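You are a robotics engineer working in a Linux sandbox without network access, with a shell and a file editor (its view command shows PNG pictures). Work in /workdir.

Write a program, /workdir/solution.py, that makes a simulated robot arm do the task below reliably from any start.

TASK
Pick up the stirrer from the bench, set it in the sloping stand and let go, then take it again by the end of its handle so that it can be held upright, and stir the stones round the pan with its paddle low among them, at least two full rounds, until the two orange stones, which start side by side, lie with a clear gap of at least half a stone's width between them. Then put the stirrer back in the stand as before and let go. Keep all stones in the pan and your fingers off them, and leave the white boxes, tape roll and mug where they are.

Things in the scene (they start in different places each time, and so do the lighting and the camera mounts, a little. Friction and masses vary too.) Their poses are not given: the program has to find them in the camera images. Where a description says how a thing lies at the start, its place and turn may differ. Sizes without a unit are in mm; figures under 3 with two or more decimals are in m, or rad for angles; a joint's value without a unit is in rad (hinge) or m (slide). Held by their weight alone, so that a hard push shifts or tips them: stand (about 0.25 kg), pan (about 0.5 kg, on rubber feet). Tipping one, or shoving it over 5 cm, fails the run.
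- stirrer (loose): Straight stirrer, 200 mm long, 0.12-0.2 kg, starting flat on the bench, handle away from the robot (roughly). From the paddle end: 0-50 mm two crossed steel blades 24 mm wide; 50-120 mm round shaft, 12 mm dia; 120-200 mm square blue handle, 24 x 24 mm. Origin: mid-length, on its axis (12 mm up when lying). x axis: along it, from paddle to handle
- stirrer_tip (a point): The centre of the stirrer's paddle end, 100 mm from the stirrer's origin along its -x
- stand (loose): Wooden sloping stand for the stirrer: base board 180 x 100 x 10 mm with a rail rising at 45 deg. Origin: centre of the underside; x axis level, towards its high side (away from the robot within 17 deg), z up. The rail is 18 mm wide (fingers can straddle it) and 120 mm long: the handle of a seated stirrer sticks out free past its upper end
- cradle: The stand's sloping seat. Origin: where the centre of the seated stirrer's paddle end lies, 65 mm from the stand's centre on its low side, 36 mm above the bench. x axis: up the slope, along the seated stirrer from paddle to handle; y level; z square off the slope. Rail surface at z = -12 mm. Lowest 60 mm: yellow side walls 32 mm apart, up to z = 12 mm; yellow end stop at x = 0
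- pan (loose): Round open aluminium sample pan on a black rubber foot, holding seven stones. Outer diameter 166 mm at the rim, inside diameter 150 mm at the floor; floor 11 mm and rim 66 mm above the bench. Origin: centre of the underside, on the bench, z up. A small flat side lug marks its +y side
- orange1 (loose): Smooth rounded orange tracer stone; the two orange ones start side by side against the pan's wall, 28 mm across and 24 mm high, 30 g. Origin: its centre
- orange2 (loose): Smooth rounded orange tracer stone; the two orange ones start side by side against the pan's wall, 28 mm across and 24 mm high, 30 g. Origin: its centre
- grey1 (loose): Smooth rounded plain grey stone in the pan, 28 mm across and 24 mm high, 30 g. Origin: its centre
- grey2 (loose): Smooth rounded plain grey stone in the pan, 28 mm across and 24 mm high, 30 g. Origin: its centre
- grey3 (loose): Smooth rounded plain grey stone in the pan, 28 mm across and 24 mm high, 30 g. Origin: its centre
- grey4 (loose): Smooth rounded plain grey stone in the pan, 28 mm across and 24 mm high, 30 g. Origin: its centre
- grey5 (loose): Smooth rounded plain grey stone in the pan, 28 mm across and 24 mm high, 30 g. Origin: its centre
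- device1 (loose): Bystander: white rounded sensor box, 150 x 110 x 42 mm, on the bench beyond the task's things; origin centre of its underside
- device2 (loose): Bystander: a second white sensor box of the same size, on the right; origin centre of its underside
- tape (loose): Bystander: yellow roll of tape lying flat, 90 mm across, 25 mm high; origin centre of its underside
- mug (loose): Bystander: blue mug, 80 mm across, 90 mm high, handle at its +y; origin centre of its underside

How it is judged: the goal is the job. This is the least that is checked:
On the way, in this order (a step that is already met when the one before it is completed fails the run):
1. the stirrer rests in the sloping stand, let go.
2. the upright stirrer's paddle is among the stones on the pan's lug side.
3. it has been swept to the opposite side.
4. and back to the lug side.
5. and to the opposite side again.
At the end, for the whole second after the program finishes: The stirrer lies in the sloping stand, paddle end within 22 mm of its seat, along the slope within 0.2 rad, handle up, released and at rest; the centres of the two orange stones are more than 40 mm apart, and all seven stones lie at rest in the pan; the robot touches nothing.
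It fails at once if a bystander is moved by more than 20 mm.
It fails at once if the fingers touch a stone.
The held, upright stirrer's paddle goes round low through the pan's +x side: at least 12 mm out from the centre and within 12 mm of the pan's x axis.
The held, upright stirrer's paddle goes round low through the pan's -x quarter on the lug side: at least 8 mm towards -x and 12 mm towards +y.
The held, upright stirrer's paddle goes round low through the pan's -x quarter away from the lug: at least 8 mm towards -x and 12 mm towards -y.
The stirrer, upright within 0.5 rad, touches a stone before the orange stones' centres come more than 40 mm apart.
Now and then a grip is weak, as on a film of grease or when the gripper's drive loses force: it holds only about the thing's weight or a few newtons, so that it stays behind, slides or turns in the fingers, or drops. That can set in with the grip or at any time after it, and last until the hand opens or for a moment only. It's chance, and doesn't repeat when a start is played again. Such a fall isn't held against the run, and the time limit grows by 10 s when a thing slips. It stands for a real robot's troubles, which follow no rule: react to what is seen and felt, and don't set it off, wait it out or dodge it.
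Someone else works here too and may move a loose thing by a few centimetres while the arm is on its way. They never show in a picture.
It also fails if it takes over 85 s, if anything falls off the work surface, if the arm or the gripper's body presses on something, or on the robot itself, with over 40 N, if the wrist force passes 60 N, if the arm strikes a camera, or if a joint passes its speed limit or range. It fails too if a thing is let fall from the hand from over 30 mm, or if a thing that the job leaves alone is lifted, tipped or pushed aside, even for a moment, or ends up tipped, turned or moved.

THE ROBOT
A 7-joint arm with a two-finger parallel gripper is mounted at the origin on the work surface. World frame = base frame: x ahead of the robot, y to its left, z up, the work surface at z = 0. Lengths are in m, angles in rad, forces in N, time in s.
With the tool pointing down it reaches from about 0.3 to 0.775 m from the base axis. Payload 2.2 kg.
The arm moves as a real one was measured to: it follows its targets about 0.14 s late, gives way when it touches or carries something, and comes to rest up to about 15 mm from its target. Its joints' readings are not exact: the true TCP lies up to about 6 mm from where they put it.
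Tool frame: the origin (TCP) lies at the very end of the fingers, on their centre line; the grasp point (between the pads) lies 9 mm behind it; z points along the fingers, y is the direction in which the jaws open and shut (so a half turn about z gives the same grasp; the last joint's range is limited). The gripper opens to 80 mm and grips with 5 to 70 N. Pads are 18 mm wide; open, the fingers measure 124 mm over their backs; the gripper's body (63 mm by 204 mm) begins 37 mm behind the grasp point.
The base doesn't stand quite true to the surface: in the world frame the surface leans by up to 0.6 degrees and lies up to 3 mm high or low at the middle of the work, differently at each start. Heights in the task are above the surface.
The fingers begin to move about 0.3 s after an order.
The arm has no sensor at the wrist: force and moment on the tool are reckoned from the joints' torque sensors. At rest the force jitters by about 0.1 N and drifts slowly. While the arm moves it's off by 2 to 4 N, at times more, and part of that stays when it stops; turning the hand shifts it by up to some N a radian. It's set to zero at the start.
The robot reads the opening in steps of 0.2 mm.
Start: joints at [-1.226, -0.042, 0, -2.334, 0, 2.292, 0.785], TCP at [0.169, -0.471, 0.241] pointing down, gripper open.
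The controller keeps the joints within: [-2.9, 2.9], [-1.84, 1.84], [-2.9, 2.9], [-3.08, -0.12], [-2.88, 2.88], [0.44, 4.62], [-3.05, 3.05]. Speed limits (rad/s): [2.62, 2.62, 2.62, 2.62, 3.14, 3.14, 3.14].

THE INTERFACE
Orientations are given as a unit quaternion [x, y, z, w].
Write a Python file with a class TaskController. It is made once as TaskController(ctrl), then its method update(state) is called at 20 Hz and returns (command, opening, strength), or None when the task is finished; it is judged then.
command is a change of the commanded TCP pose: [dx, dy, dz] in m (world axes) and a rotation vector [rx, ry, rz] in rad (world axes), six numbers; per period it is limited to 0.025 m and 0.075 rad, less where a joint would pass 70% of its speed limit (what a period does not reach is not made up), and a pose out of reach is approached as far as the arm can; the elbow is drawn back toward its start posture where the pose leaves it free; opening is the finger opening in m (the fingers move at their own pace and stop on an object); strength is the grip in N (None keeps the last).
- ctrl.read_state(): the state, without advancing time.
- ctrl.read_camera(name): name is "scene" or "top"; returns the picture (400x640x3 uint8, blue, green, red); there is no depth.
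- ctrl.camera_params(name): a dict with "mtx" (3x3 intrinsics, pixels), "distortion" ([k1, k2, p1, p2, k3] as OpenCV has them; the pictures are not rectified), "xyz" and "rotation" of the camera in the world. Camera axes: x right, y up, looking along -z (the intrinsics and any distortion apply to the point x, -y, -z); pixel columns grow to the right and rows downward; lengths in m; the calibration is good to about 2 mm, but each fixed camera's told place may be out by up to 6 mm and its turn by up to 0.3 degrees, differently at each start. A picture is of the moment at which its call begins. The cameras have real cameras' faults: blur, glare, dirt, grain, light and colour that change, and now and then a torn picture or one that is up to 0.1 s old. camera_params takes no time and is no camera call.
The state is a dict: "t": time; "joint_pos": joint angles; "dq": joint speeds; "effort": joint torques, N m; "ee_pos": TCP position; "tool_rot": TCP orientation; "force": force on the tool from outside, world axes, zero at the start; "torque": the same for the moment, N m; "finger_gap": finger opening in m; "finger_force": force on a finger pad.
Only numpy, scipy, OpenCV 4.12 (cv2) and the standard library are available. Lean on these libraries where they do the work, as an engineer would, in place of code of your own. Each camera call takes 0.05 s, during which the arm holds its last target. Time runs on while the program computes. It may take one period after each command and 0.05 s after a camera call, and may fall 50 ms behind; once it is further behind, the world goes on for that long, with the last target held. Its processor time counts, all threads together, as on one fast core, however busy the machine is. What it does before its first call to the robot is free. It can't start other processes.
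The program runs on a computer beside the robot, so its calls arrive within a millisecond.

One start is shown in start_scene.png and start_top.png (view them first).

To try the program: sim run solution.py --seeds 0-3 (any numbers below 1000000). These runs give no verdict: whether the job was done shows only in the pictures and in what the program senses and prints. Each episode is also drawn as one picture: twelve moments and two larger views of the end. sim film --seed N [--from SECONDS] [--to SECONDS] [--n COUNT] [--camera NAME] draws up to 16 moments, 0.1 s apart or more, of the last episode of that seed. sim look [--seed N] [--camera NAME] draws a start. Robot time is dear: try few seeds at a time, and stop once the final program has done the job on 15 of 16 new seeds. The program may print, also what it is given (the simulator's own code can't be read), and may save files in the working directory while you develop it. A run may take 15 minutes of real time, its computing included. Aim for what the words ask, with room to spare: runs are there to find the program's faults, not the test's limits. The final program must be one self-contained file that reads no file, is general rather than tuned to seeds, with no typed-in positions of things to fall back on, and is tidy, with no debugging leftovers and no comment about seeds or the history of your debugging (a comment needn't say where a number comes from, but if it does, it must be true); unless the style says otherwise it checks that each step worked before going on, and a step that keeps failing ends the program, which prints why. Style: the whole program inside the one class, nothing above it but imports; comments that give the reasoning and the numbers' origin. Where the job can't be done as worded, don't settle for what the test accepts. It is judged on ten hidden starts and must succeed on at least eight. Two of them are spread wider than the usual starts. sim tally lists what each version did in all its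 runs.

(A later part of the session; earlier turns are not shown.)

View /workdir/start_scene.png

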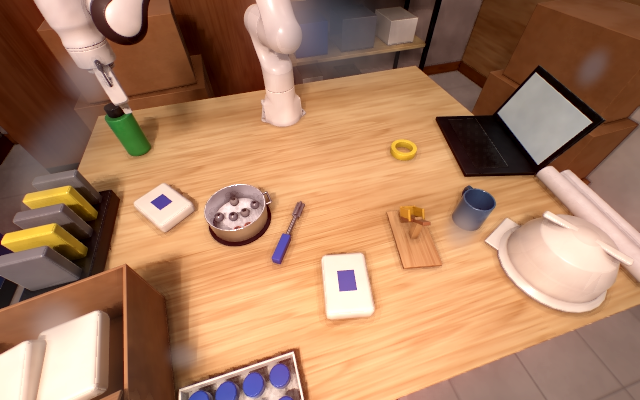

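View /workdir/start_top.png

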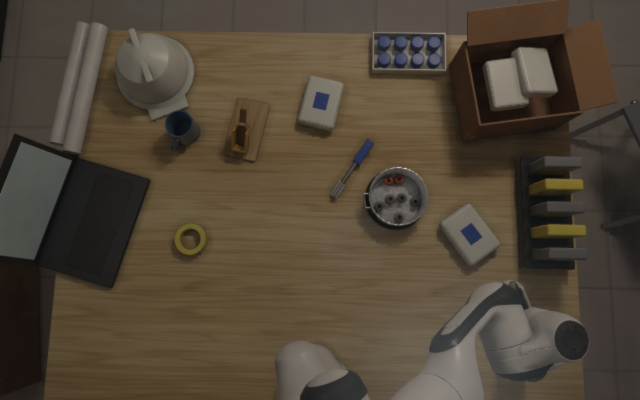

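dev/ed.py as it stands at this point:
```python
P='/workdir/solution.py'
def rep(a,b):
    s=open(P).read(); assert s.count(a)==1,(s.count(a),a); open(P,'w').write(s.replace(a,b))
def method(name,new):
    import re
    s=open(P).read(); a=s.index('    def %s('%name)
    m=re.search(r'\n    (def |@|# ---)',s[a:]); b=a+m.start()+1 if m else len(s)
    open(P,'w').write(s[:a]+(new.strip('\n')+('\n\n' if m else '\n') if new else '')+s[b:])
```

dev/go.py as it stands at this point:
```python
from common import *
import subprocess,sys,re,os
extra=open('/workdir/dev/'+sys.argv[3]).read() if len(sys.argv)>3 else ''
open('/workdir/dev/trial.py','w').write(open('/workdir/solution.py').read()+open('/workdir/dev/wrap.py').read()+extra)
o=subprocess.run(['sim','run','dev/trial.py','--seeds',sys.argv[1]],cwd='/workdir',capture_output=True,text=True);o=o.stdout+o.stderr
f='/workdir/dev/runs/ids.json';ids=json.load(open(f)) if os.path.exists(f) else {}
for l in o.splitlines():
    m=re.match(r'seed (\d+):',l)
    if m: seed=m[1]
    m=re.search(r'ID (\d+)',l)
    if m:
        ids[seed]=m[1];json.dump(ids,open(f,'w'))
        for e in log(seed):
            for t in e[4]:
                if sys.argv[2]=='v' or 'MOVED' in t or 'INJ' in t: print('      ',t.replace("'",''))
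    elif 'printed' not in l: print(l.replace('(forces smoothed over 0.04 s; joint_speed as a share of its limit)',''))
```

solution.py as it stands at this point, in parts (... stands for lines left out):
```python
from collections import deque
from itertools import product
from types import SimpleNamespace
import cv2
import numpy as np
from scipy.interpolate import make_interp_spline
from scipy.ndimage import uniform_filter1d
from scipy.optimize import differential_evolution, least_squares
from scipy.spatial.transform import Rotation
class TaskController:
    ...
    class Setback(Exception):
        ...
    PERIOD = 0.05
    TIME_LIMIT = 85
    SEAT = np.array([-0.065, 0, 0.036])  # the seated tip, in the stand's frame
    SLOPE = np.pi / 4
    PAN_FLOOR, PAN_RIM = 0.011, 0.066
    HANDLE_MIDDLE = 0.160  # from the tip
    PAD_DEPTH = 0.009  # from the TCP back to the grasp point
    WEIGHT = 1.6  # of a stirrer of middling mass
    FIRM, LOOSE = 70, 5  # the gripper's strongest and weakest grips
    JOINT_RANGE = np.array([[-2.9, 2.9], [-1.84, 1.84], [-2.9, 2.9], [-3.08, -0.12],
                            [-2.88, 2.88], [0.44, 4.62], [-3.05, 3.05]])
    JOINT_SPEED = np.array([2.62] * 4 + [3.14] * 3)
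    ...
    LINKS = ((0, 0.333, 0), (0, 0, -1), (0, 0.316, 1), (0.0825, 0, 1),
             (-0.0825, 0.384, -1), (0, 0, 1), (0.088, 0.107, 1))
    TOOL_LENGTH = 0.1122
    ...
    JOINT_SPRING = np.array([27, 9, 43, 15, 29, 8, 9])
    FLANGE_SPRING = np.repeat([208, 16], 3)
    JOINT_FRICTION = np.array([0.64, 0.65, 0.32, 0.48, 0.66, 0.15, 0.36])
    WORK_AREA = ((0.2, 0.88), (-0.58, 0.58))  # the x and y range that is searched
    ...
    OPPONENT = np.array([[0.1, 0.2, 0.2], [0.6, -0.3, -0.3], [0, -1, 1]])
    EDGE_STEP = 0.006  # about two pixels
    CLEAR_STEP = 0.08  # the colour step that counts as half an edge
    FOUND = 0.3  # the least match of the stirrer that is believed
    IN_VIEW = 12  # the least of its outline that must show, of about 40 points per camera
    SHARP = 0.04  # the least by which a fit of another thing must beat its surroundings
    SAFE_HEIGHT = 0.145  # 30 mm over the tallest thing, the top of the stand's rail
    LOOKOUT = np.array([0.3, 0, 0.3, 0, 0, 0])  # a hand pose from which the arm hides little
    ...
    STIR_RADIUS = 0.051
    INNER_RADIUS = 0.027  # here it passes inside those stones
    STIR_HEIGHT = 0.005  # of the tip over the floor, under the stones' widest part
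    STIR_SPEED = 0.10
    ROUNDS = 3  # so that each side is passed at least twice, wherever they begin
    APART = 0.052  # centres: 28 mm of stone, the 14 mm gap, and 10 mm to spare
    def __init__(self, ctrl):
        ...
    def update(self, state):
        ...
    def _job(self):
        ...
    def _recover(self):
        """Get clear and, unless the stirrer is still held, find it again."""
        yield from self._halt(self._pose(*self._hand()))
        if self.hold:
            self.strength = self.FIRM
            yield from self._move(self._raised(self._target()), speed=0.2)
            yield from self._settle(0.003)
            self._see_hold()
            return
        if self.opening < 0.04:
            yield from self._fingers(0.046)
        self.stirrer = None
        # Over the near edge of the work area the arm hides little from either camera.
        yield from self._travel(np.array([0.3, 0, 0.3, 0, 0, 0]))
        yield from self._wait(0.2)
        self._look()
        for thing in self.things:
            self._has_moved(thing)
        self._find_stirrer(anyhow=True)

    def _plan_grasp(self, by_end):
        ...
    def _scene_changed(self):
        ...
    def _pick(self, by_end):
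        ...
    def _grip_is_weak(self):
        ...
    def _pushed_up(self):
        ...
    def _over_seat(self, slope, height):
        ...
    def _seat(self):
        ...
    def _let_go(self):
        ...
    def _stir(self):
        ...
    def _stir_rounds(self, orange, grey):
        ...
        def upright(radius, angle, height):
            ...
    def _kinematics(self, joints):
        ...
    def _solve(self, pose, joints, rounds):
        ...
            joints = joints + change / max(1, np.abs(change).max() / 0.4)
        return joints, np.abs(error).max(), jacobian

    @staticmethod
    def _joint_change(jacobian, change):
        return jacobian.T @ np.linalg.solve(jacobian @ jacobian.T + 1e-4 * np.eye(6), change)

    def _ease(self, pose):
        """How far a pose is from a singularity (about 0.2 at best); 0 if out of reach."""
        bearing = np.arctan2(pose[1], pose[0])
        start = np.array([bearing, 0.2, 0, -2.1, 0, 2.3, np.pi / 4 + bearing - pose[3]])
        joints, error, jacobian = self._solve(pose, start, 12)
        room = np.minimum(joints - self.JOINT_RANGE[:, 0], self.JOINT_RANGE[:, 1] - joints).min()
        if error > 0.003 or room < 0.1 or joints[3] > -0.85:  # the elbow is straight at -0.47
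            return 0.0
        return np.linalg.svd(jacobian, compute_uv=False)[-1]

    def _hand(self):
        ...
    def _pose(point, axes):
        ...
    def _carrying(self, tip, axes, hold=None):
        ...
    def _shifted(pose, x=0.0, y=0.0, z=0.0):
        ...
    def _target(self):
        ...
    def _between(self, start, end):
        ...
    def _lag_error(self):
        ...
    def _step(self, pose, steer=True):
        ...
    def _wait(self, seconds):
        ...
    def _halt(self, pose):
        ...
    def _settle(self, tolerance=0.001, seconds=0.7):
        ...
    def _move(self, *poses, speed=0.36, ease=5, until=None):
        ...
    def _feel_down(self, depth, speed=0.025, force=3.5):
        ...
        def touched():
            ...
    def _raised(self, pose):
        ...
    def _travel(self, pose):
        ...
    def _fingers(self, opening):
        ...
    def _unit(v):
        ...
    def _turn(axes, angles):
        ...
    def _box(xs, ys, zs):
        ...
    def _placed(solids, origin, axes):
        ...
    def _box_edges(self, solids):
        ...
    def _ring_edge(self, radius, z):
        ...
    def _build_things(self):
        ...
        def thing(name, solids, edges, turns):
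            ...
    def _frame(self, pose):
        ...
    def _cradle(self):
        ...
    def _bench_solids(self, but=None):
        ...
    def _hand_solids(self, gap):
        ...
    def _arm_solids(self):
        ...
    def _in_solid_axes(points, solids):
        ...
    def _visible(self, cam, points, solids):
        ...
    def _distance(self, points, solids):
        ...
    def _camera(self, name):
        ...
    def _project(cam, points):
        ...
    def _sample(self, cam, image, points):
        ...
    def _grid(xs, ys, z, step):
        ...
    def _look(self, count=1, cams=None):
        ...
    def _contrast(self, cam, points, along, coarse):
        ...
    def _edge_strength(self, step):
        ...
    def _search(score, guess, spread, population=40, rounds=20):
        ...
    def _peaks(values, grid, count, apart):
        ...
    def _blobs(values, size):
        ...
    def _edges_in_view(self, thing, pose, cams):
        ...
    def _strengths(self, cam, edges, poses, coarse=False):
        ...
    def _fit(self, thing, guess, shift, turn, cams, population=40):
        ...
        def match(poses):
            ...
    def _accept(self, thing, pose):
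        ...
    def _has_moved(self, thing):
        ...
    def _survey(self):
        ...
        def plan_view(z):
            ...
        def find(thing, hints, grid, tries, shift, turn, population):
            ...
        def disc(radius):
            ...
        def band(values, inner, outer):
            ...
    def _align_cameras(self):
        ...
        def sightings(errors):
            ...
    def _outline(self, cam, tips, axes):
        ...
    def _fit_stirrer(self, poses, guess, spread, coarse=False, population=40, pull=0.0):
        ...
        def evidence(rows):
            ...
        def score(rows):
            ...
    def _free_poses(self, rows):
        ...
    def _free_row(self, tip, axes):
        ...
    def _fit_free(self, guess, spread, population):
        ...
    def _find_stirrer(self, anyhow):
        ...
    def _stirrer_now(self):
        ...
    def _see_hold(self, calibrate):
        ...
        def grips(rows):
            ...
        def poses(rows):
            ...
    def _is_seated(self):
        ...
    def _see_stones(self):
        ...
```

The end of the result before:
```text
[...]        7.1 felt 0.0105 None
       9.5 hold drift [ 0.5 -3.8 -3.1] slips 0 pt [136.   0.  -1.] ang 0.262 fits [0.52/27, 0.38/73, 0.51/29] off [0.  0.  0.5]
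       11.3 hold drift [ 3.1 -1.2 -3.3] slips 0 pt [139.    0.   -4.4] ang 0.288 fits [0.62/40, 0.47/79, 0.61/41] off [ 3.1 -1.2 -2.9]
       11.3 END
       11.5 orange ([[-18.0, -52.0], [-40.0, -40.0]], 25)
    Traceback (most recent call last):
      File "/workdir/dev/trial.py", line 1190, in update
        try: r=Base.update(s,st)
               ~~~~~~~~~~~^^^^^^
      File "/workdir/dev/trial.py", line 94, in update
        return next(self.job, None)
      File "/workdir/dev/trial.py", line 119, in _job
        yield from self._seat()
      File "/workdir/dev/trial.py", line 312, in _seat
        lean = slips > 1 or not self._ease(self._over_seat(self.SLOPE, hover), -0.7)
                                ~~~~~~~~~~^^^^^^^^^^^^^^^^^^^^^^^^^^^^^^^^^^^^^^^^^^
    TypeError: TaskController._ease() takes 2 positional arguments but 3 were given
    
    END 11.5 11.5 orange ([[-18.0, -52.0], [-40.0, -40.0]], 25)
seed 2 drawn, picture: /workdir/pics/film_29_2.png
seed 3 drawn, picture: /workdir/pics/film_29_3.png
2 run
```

```bash
cd /workdir/dev; python3 - <<'E'
from ed import *
rep('''    def _ease(self, pose):
        """How far a pose is from a singularity (about 0.2 at best); 0 if out of reach."""''','''    def _ease(self, pose, elbow=-0.85):
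        """How far a pose is from a singularity (about 0.2 at best). It is 0 if out of
        reach with the elbow bent at least as given; the elbow is straight at -0.47."""''')
rep("joints[3] > -0.85:  # the elbow is straight at -0.47","joints[3] > elbow:")
rep('''        # Over the near edge of the work area the arm hides little from either camera.
        yield from self._travel(np.array([0.3, 0, 0.3, 0, 0, 0]))''','''        yield from self._travel(self.LOOKOUT)''')
E
wc -l ../solution.py; grep -o "def [a-z_]*" ../solution.py | sort | uniq -d; python3 go.py 2-3 v ex1.py | cut -c1-190
```

```text
1162 ../solution.py
seed 2: ran (64.28 s, 3.78 s of it while the program computed)
  peaks : {'wrist_N': 5.28, 'joint_speed': 0.52}; upsets: ['stirrer was moved 19 mm at 3.0 s']
       0.3 seated False [-76.2 137.1  42.2] [-0.057  0.784 -0.139] [0.67/84, 0.62/84, 0.34/84, 0.24/55]
       0.3 grasp [ 0.58  -0.113  0.022 -0.385 -0.28   0.25 ] 0.168 ang 0.25 0.06 cost 1.8 [0.67/84, 0.62/84, 0.34/84, 0.24/55]
       3.7 grasp [ 0.58  -0.115  0.022 -0.376 -0.28   0.25 ] 0.152 ang 0.25 0.06 cost 2.2 [0.47/32, 0.44/84, 0.64/35]
       6.9 felt 0.0225 None
       9.2 hold drift [-1.  -0.5  1.3] slips 0 pt [152.3   0.    9.2] ang 0.252 fits [0.59/24] off [ 0.  0. -2.]
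       11.0 hold drift [-1.9  1.1 -1.3] slips 0 pt [150.1   0.    8.1] ang 0.255 fits [0.56/32] off [-1.9  1.1 -3.3]
       12.4 hold drift [1.8 0.8 0.2] slips 0 pt [151.5   0.    8.7] ang 0.256 fits [0.62/30] off [-0.1  1.9 -3.1]
       14.8 felt None [ 0.474 -0.204  0.031]
       14.9 hold drift [ 0.2 -0.3 -1.1] slips 0 pt [151.5   0.    8.7] ang 0.258 fits [0.64/25] off [-0.1  1.9 -3.1]
       16.5 seated True [-1.3  2.9 -0.9] [0.121 0.028 0.   ] [0.65/38]
       16.5 seated True [-1.3  2.9 -0.9] [0.121 0.028 0.   ] [0.65/38]
       16.5 grasp [ 0.602 -0.231  0.159 -0.236  0.     0.393] 0.182 ang 1.15 0.06 cost 0.0 [0.65/38]
       22.2 hold drift [-2.7  0.6  4.6] slips 0 pt [181.7   0.   -0.8] ang 1.162 fits [0.49/26, 0.28/66, 0.49/25] off [-0.1  1.9 -3.1]
       22.2 orange ([[-46.0, -34.0], [-56.0, -8.0]], 28)
       25.3 hold drift [-0.6 -1.  -0.2] slips 0 pt [181.7   0.   -0.8] ang 1.158 fits [0.54/35, 0.44/69, 0.55/35] off [-0.1  1.9 -3.1]
       27.5 felt 0.1923 [0.618 0.288 0.011]
       33.6 hold drift [-1.3 -1.9 -0.2] slips 0 pt [181.7   0.   -0.8] ang 1.174 fits [0.50/34, 0.33/68, 0.36/39] off [-0.1  1.9 -3.1]
       33.6 EXP 0.051 0.005 0.1 F 2.0 4.3 err [2.5 2.3 1.5] pan [4.3 6.6 0. ]
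       37.6 hold drift [-2.1 -2.   1.2] slips 0 pt [181.7   0.   -0.8] ang 1.184 fits [0.44/35, 0.37/71, 0.36/49] off [-0.1  1.9 -3.1]
       37.6 EXP 0.051 0.005 0.1 F 2.0 4.7 err [2.9 1.4 1.2] pan [1.8 6.1 0. ]
       42.3 hold drift [-1.9 -0.8  1.9] slips 0 pt [181.7   0.   -0.8] ang 1.199 fits [0.48/35, 0.33/67, 0.39/30] off [-0.1  1.9 -3.1]
       42.3 EXP 0.057 0.005 0.1 F 1.9 4.0 err [2.5 1.6 0.9] pan [-3.9 -5.6  0. ]
       45.7 hold drift [-1.6 -1.5  1. ] slips 0 pt [181.7   0.   -0.8] ang 1.222 fits [0.50/35, 0.35/66, 0.50/33] off [-0.1  1.9 -3.1]
       45.7 EXP 0.057 0.005 0.17 F 2.8 5.3 err [4.3 3.4 2.2] pan [14.6  2.7  0. ]
       48.7 hold drift [-4.1 -0.5  2.2] slips 0 pt [181.7   0.   -0.8] ang 1.218 fits [0.46/33, 0.33/73, 0.33/50] off [-0.1  1.9 -3.1]
       48.7 EXP 0.051 0.005 0.17 F 2.7 5.1 err [4.7 2.2 2.1] pan [-6.2  7.1  0. ]
       53.1 hold drift [-1.5 -1.4  1.3] slips 0 pt [181.7   0.   -0.8] ang 1.237 fits [0.47/33, 0.35/67, 0.48/33] off [-0.1  1.9 -3.1]
       53.1 EXP 0.051 0.011 0.1 F 2.3 6.5 err [3.2 1.9 1.6] pan [-6.1  2.3  0. ]
       56.5 hold drift [-1.8 -1.7  0.5] slips 0 pt [181.7   0.   -0.8] ang 1.237 fits [0.46/33, 0.35/66, 0.38/35] off [-0.1  1.9 -3.1]
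       56.5 EXP 0.045 0.005 0.1 F 2.7 5.7 err [3.  2.4 2. ] pan [-4.2 -1.5  0. ]
       59.8 hold drift [-1.8 -1.7  1.7] slips 0 pt [181.7   0.   -0.8] ang 1.253 fits [0.46/33, 0.34/66, 0.36/36] off [-0.1  1.9 -3.1]
       59.8 EXP 0.04 0.005 0.1 F 2.0 4.0 err [2.4 1.8 1.3] pan [-1.5 -3.2  0. ]
       62.7 hold drift [-1.4 -2.9  0.7] slips 0 pt [181.7   0.   -0.8] ang 1.249 fits [0.43/33, 0.33/66, 0.37/35] off [-0.1  1.9 -3.1]
       62.7 EXP 0.036 0.005 0.1 F 1.6 3.3 err [2.1 1.7 1.2] pan [-0.2  0.1  0. ]
       62.7 END
       63.0 orange None
    Stopped: experiment over.
    END 63.0 63.0 orange None
seed 3: ran (76.78 s, 4.62 s of it while the program computed)
  peaks : {'wrist_N': 7.22, 'joint_speed': 0.52}; upsets: ['stirrer was moved 25 mm at 3.0 s']
       0.3 seated False [-131.7 -200.8   97.7] [0.006 0.785 0.015] [0.63/84, 0.55/84, 0.27/89, 0.24/55]
       0.3 grasp [0.513 0.096 0.012 0.066 0.    0.25 ] 0.136 ang 0.25 0.06 cost 0.0 [0.63/84, 0.55/84, 0.27/89, 0.24/55]
       4.0 grasp [0.5   0.118 0.012 0.061 0.    0.25 ] 0.136 ang 0.25 0.06 cost 0.0 [0.02/41, 0.34/84, 0.55/39]
       7.2 felt 0.0105 None
       9.6 hold drift [-0.8 -4.  -0.1] slips 0 pt [135.9   0.   -1. ] ang 0.258 fits [0.52/27, 0.37/73, 0.51/29] off [0.  0.  0.5]
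       11.3 hold drift [ 1.4 -1.2 -3.6] slips 0 pt [137.3   0.   -4.6] ang 0.262 fits [0.63/40] off [ 1.4 -1.2 -3.2]
       12.7 hold drift [ 0.1 -2.5  1.2] slips 0 pt [137.2   0.   -3.4] ang 0.264 fits [0.58/37] off [ 1.5 -3.7 -2. ]
       15.1 felt 0.1281 [0.531 0.297 0.033]
       15.2 MOVED stand [3.6 0.3 0.4]
       16.8 seated True [-1.4  5.8  0.6] [-0.042  0.01  -0.034] [0.54/43]
       16.8 seated True [-1.4  5.8  0.6] [-0.042  0.01  -0.034] [0.54/43]
       16.8 grasp [0.661 0.303 0.163 0.009 0.    0.274] 0.182 ang 1.05 0.06 cost 0.1 [0.54/43]
       25.1 seated True [-0.2  4.7  3.1] [ 0.128  0.031 -0.005] [0.39/88, 0.29/49, 0.30/88, 0.23/45, 0.60/79, 0.51/78, 0.56/80, 0.51/71]
       25.1 grasp [0.663 0.307 0.163 0.053 0.    0.196] 0.182 ang 0.95 0.06 cost 0.2 [0.39/88, 0.29/49, 0.30/88, 0.23/45, 0.60/79, 0.51/78, 0.56/80, 0.51/71]
       33.0 hold drift [-1.8 -0.2  2.1] slips 0 pt [182.8   0.   -0.7] ang 0.964 fits [0.56/34] off [ 1.5 -3.7 -2. ]
       33.0 orange ([[-18.0, -52.0], [-40.0, -40.0]], 25)
       36.5 hold drift [-5.2  5.5  3.5] slips 0 pt [182.8   0.   -0.7] ang 0.977 fits [0.53/33, 0.38/65, 0.49/34] off [ 1.5 -3.7 -2. ]
       38.6 felt 0.1884 [ 0.561 -0.197  0.006]
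       45.1 hold drift [-5.4  4.9  3.1] slips 0 pt [182.8   0.   -0.7] ang 1.004 fits [0.53/34, 0.34/65, 0.45/44] off [ 1.5 -3.7 -2. ]
       45.1 EXP 0.051 0.005 0.1 F 1.8 3.4 err [1.8 1.5 1. ] pan [-8.1 -5.8  0. ]
       49.5 hold drift [-4.7  3.9  2.9] slips 0 pt [182.8   0.   -0.7] ang 0.990 fits [0.50/32, 0.31/62, 0.45/31] off [ 1.5 -3.7 -2. ]
       49.5 EXP 0.051 0.005 0.1 F 2.8 5.0 err [2.1 3.1 1.2] pan [ 4.4 -7.1  0. ]
       54.3 hold drift [-5.   4.3  4.1] slips 0 pt [182.8   0.   -0.7] ang 1.009 fits [0.48/34, 0.33/66, 0.45/44] off [ 1.5 -3.7 -2. ]
       54.3 EXP 0.057 0.005 0.1 F 3.6 5.9 err [2.4 4.5 1.5] pan [ 9.5 11.1  0. ]
       57.3 hold drift [-4.4  4.2  2.6] slips 0 pt [182.8   0.   -0.7] ang 1.004 fits [0.46/32, 0.29/82, 0.37/51] off [ 1.5 -3.7 -2. ]
       57.3 EXP 0.057 0.005 0.17 F 3.1 6.5 err [3.4 4.2 2. ] pan [-15.6 -10.6   0. ]
       60.5 hold drift [-2.6  3.5  2.1] slips 0 pt [182.8   0.   -0.7] ang 0.985 fits [0.48/32, 0.30/64, 0.49/33] off [ 1.5 -3.7 -2. ]
       60.5 EXP 0.051 0.005 0.17 F 2.3 4.1 err [3.3 3.4 2. ] pan [-5.  -8.2  0. ]
       64.4 hold drift [-4.2  4.1  3.2] slips 0 pt [182.8   0.   -0.7] ang 0.979 fits [0.46/35, 0.32/65, 0.46/41] off [ 1.5 -3.7 -2. ]
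       64.4 EXP 0.051 0.011 0.1 F 2.6 5.5 err [2.4 3.1 1.8] pan [-2.4 -8.7  0. ]
       67.9 hold drift [-2.5  2.4 -0.4] slips 1 pt [174.8   0.    4.9] ang 0.957 fits [0.45/38, 0.31/65, 0.45/45] off [ 1.5 -3.7 -2. ]
       67.9 EXP 0.045 0.005 0.1 F 2.0 3.9 err [1.9 2.9 1.5] pan [ 0.5 -0.5  0. ]
       71.7 hold drift [-3.9  1.5 -0.1] slips 1 pt [174.8   0.    4.9] ang 0.960 fits [0.43/48, 0.37/61, 0.29/33] off [ 1.5 -3.7 -2. ]
       71.7 EXP 0.04 0.005 0.1 F 2.5 5.2 err [2.3 2.5 1.1] pan [-0.1 -0.   0. ]
       75.2 hold drift [-3.8  1.7  0.1] slips 1 pt [174.8   0.    4.9] ang 0.946 fits [0.42/47, 0.33/62, 0.30/35] off [ 1.5 -3.7 -2. ]
       75.2 EXP 0.036 0.005 0.1 F 2.5 4.2 err [2.7 2.2 0.4] pan [-0.   0.2  0. ]
       75.2 END
       75.5 orange ([[58.0, 12.0], [60.0, -14.0]], 26)
    21.8 s: the stirrer slipped out of the fingers; trying again.
    Stopped: experiment over.
    END 75.5 75.5 orange ([[58.0, 12.0], [60.0, -14.0]], 26)
seed 2 drawn, picture: /workdir/pics/film_31_2.png
seed 3 drawn, picture: /workdir/pics/film_31_3.png
2 run
```

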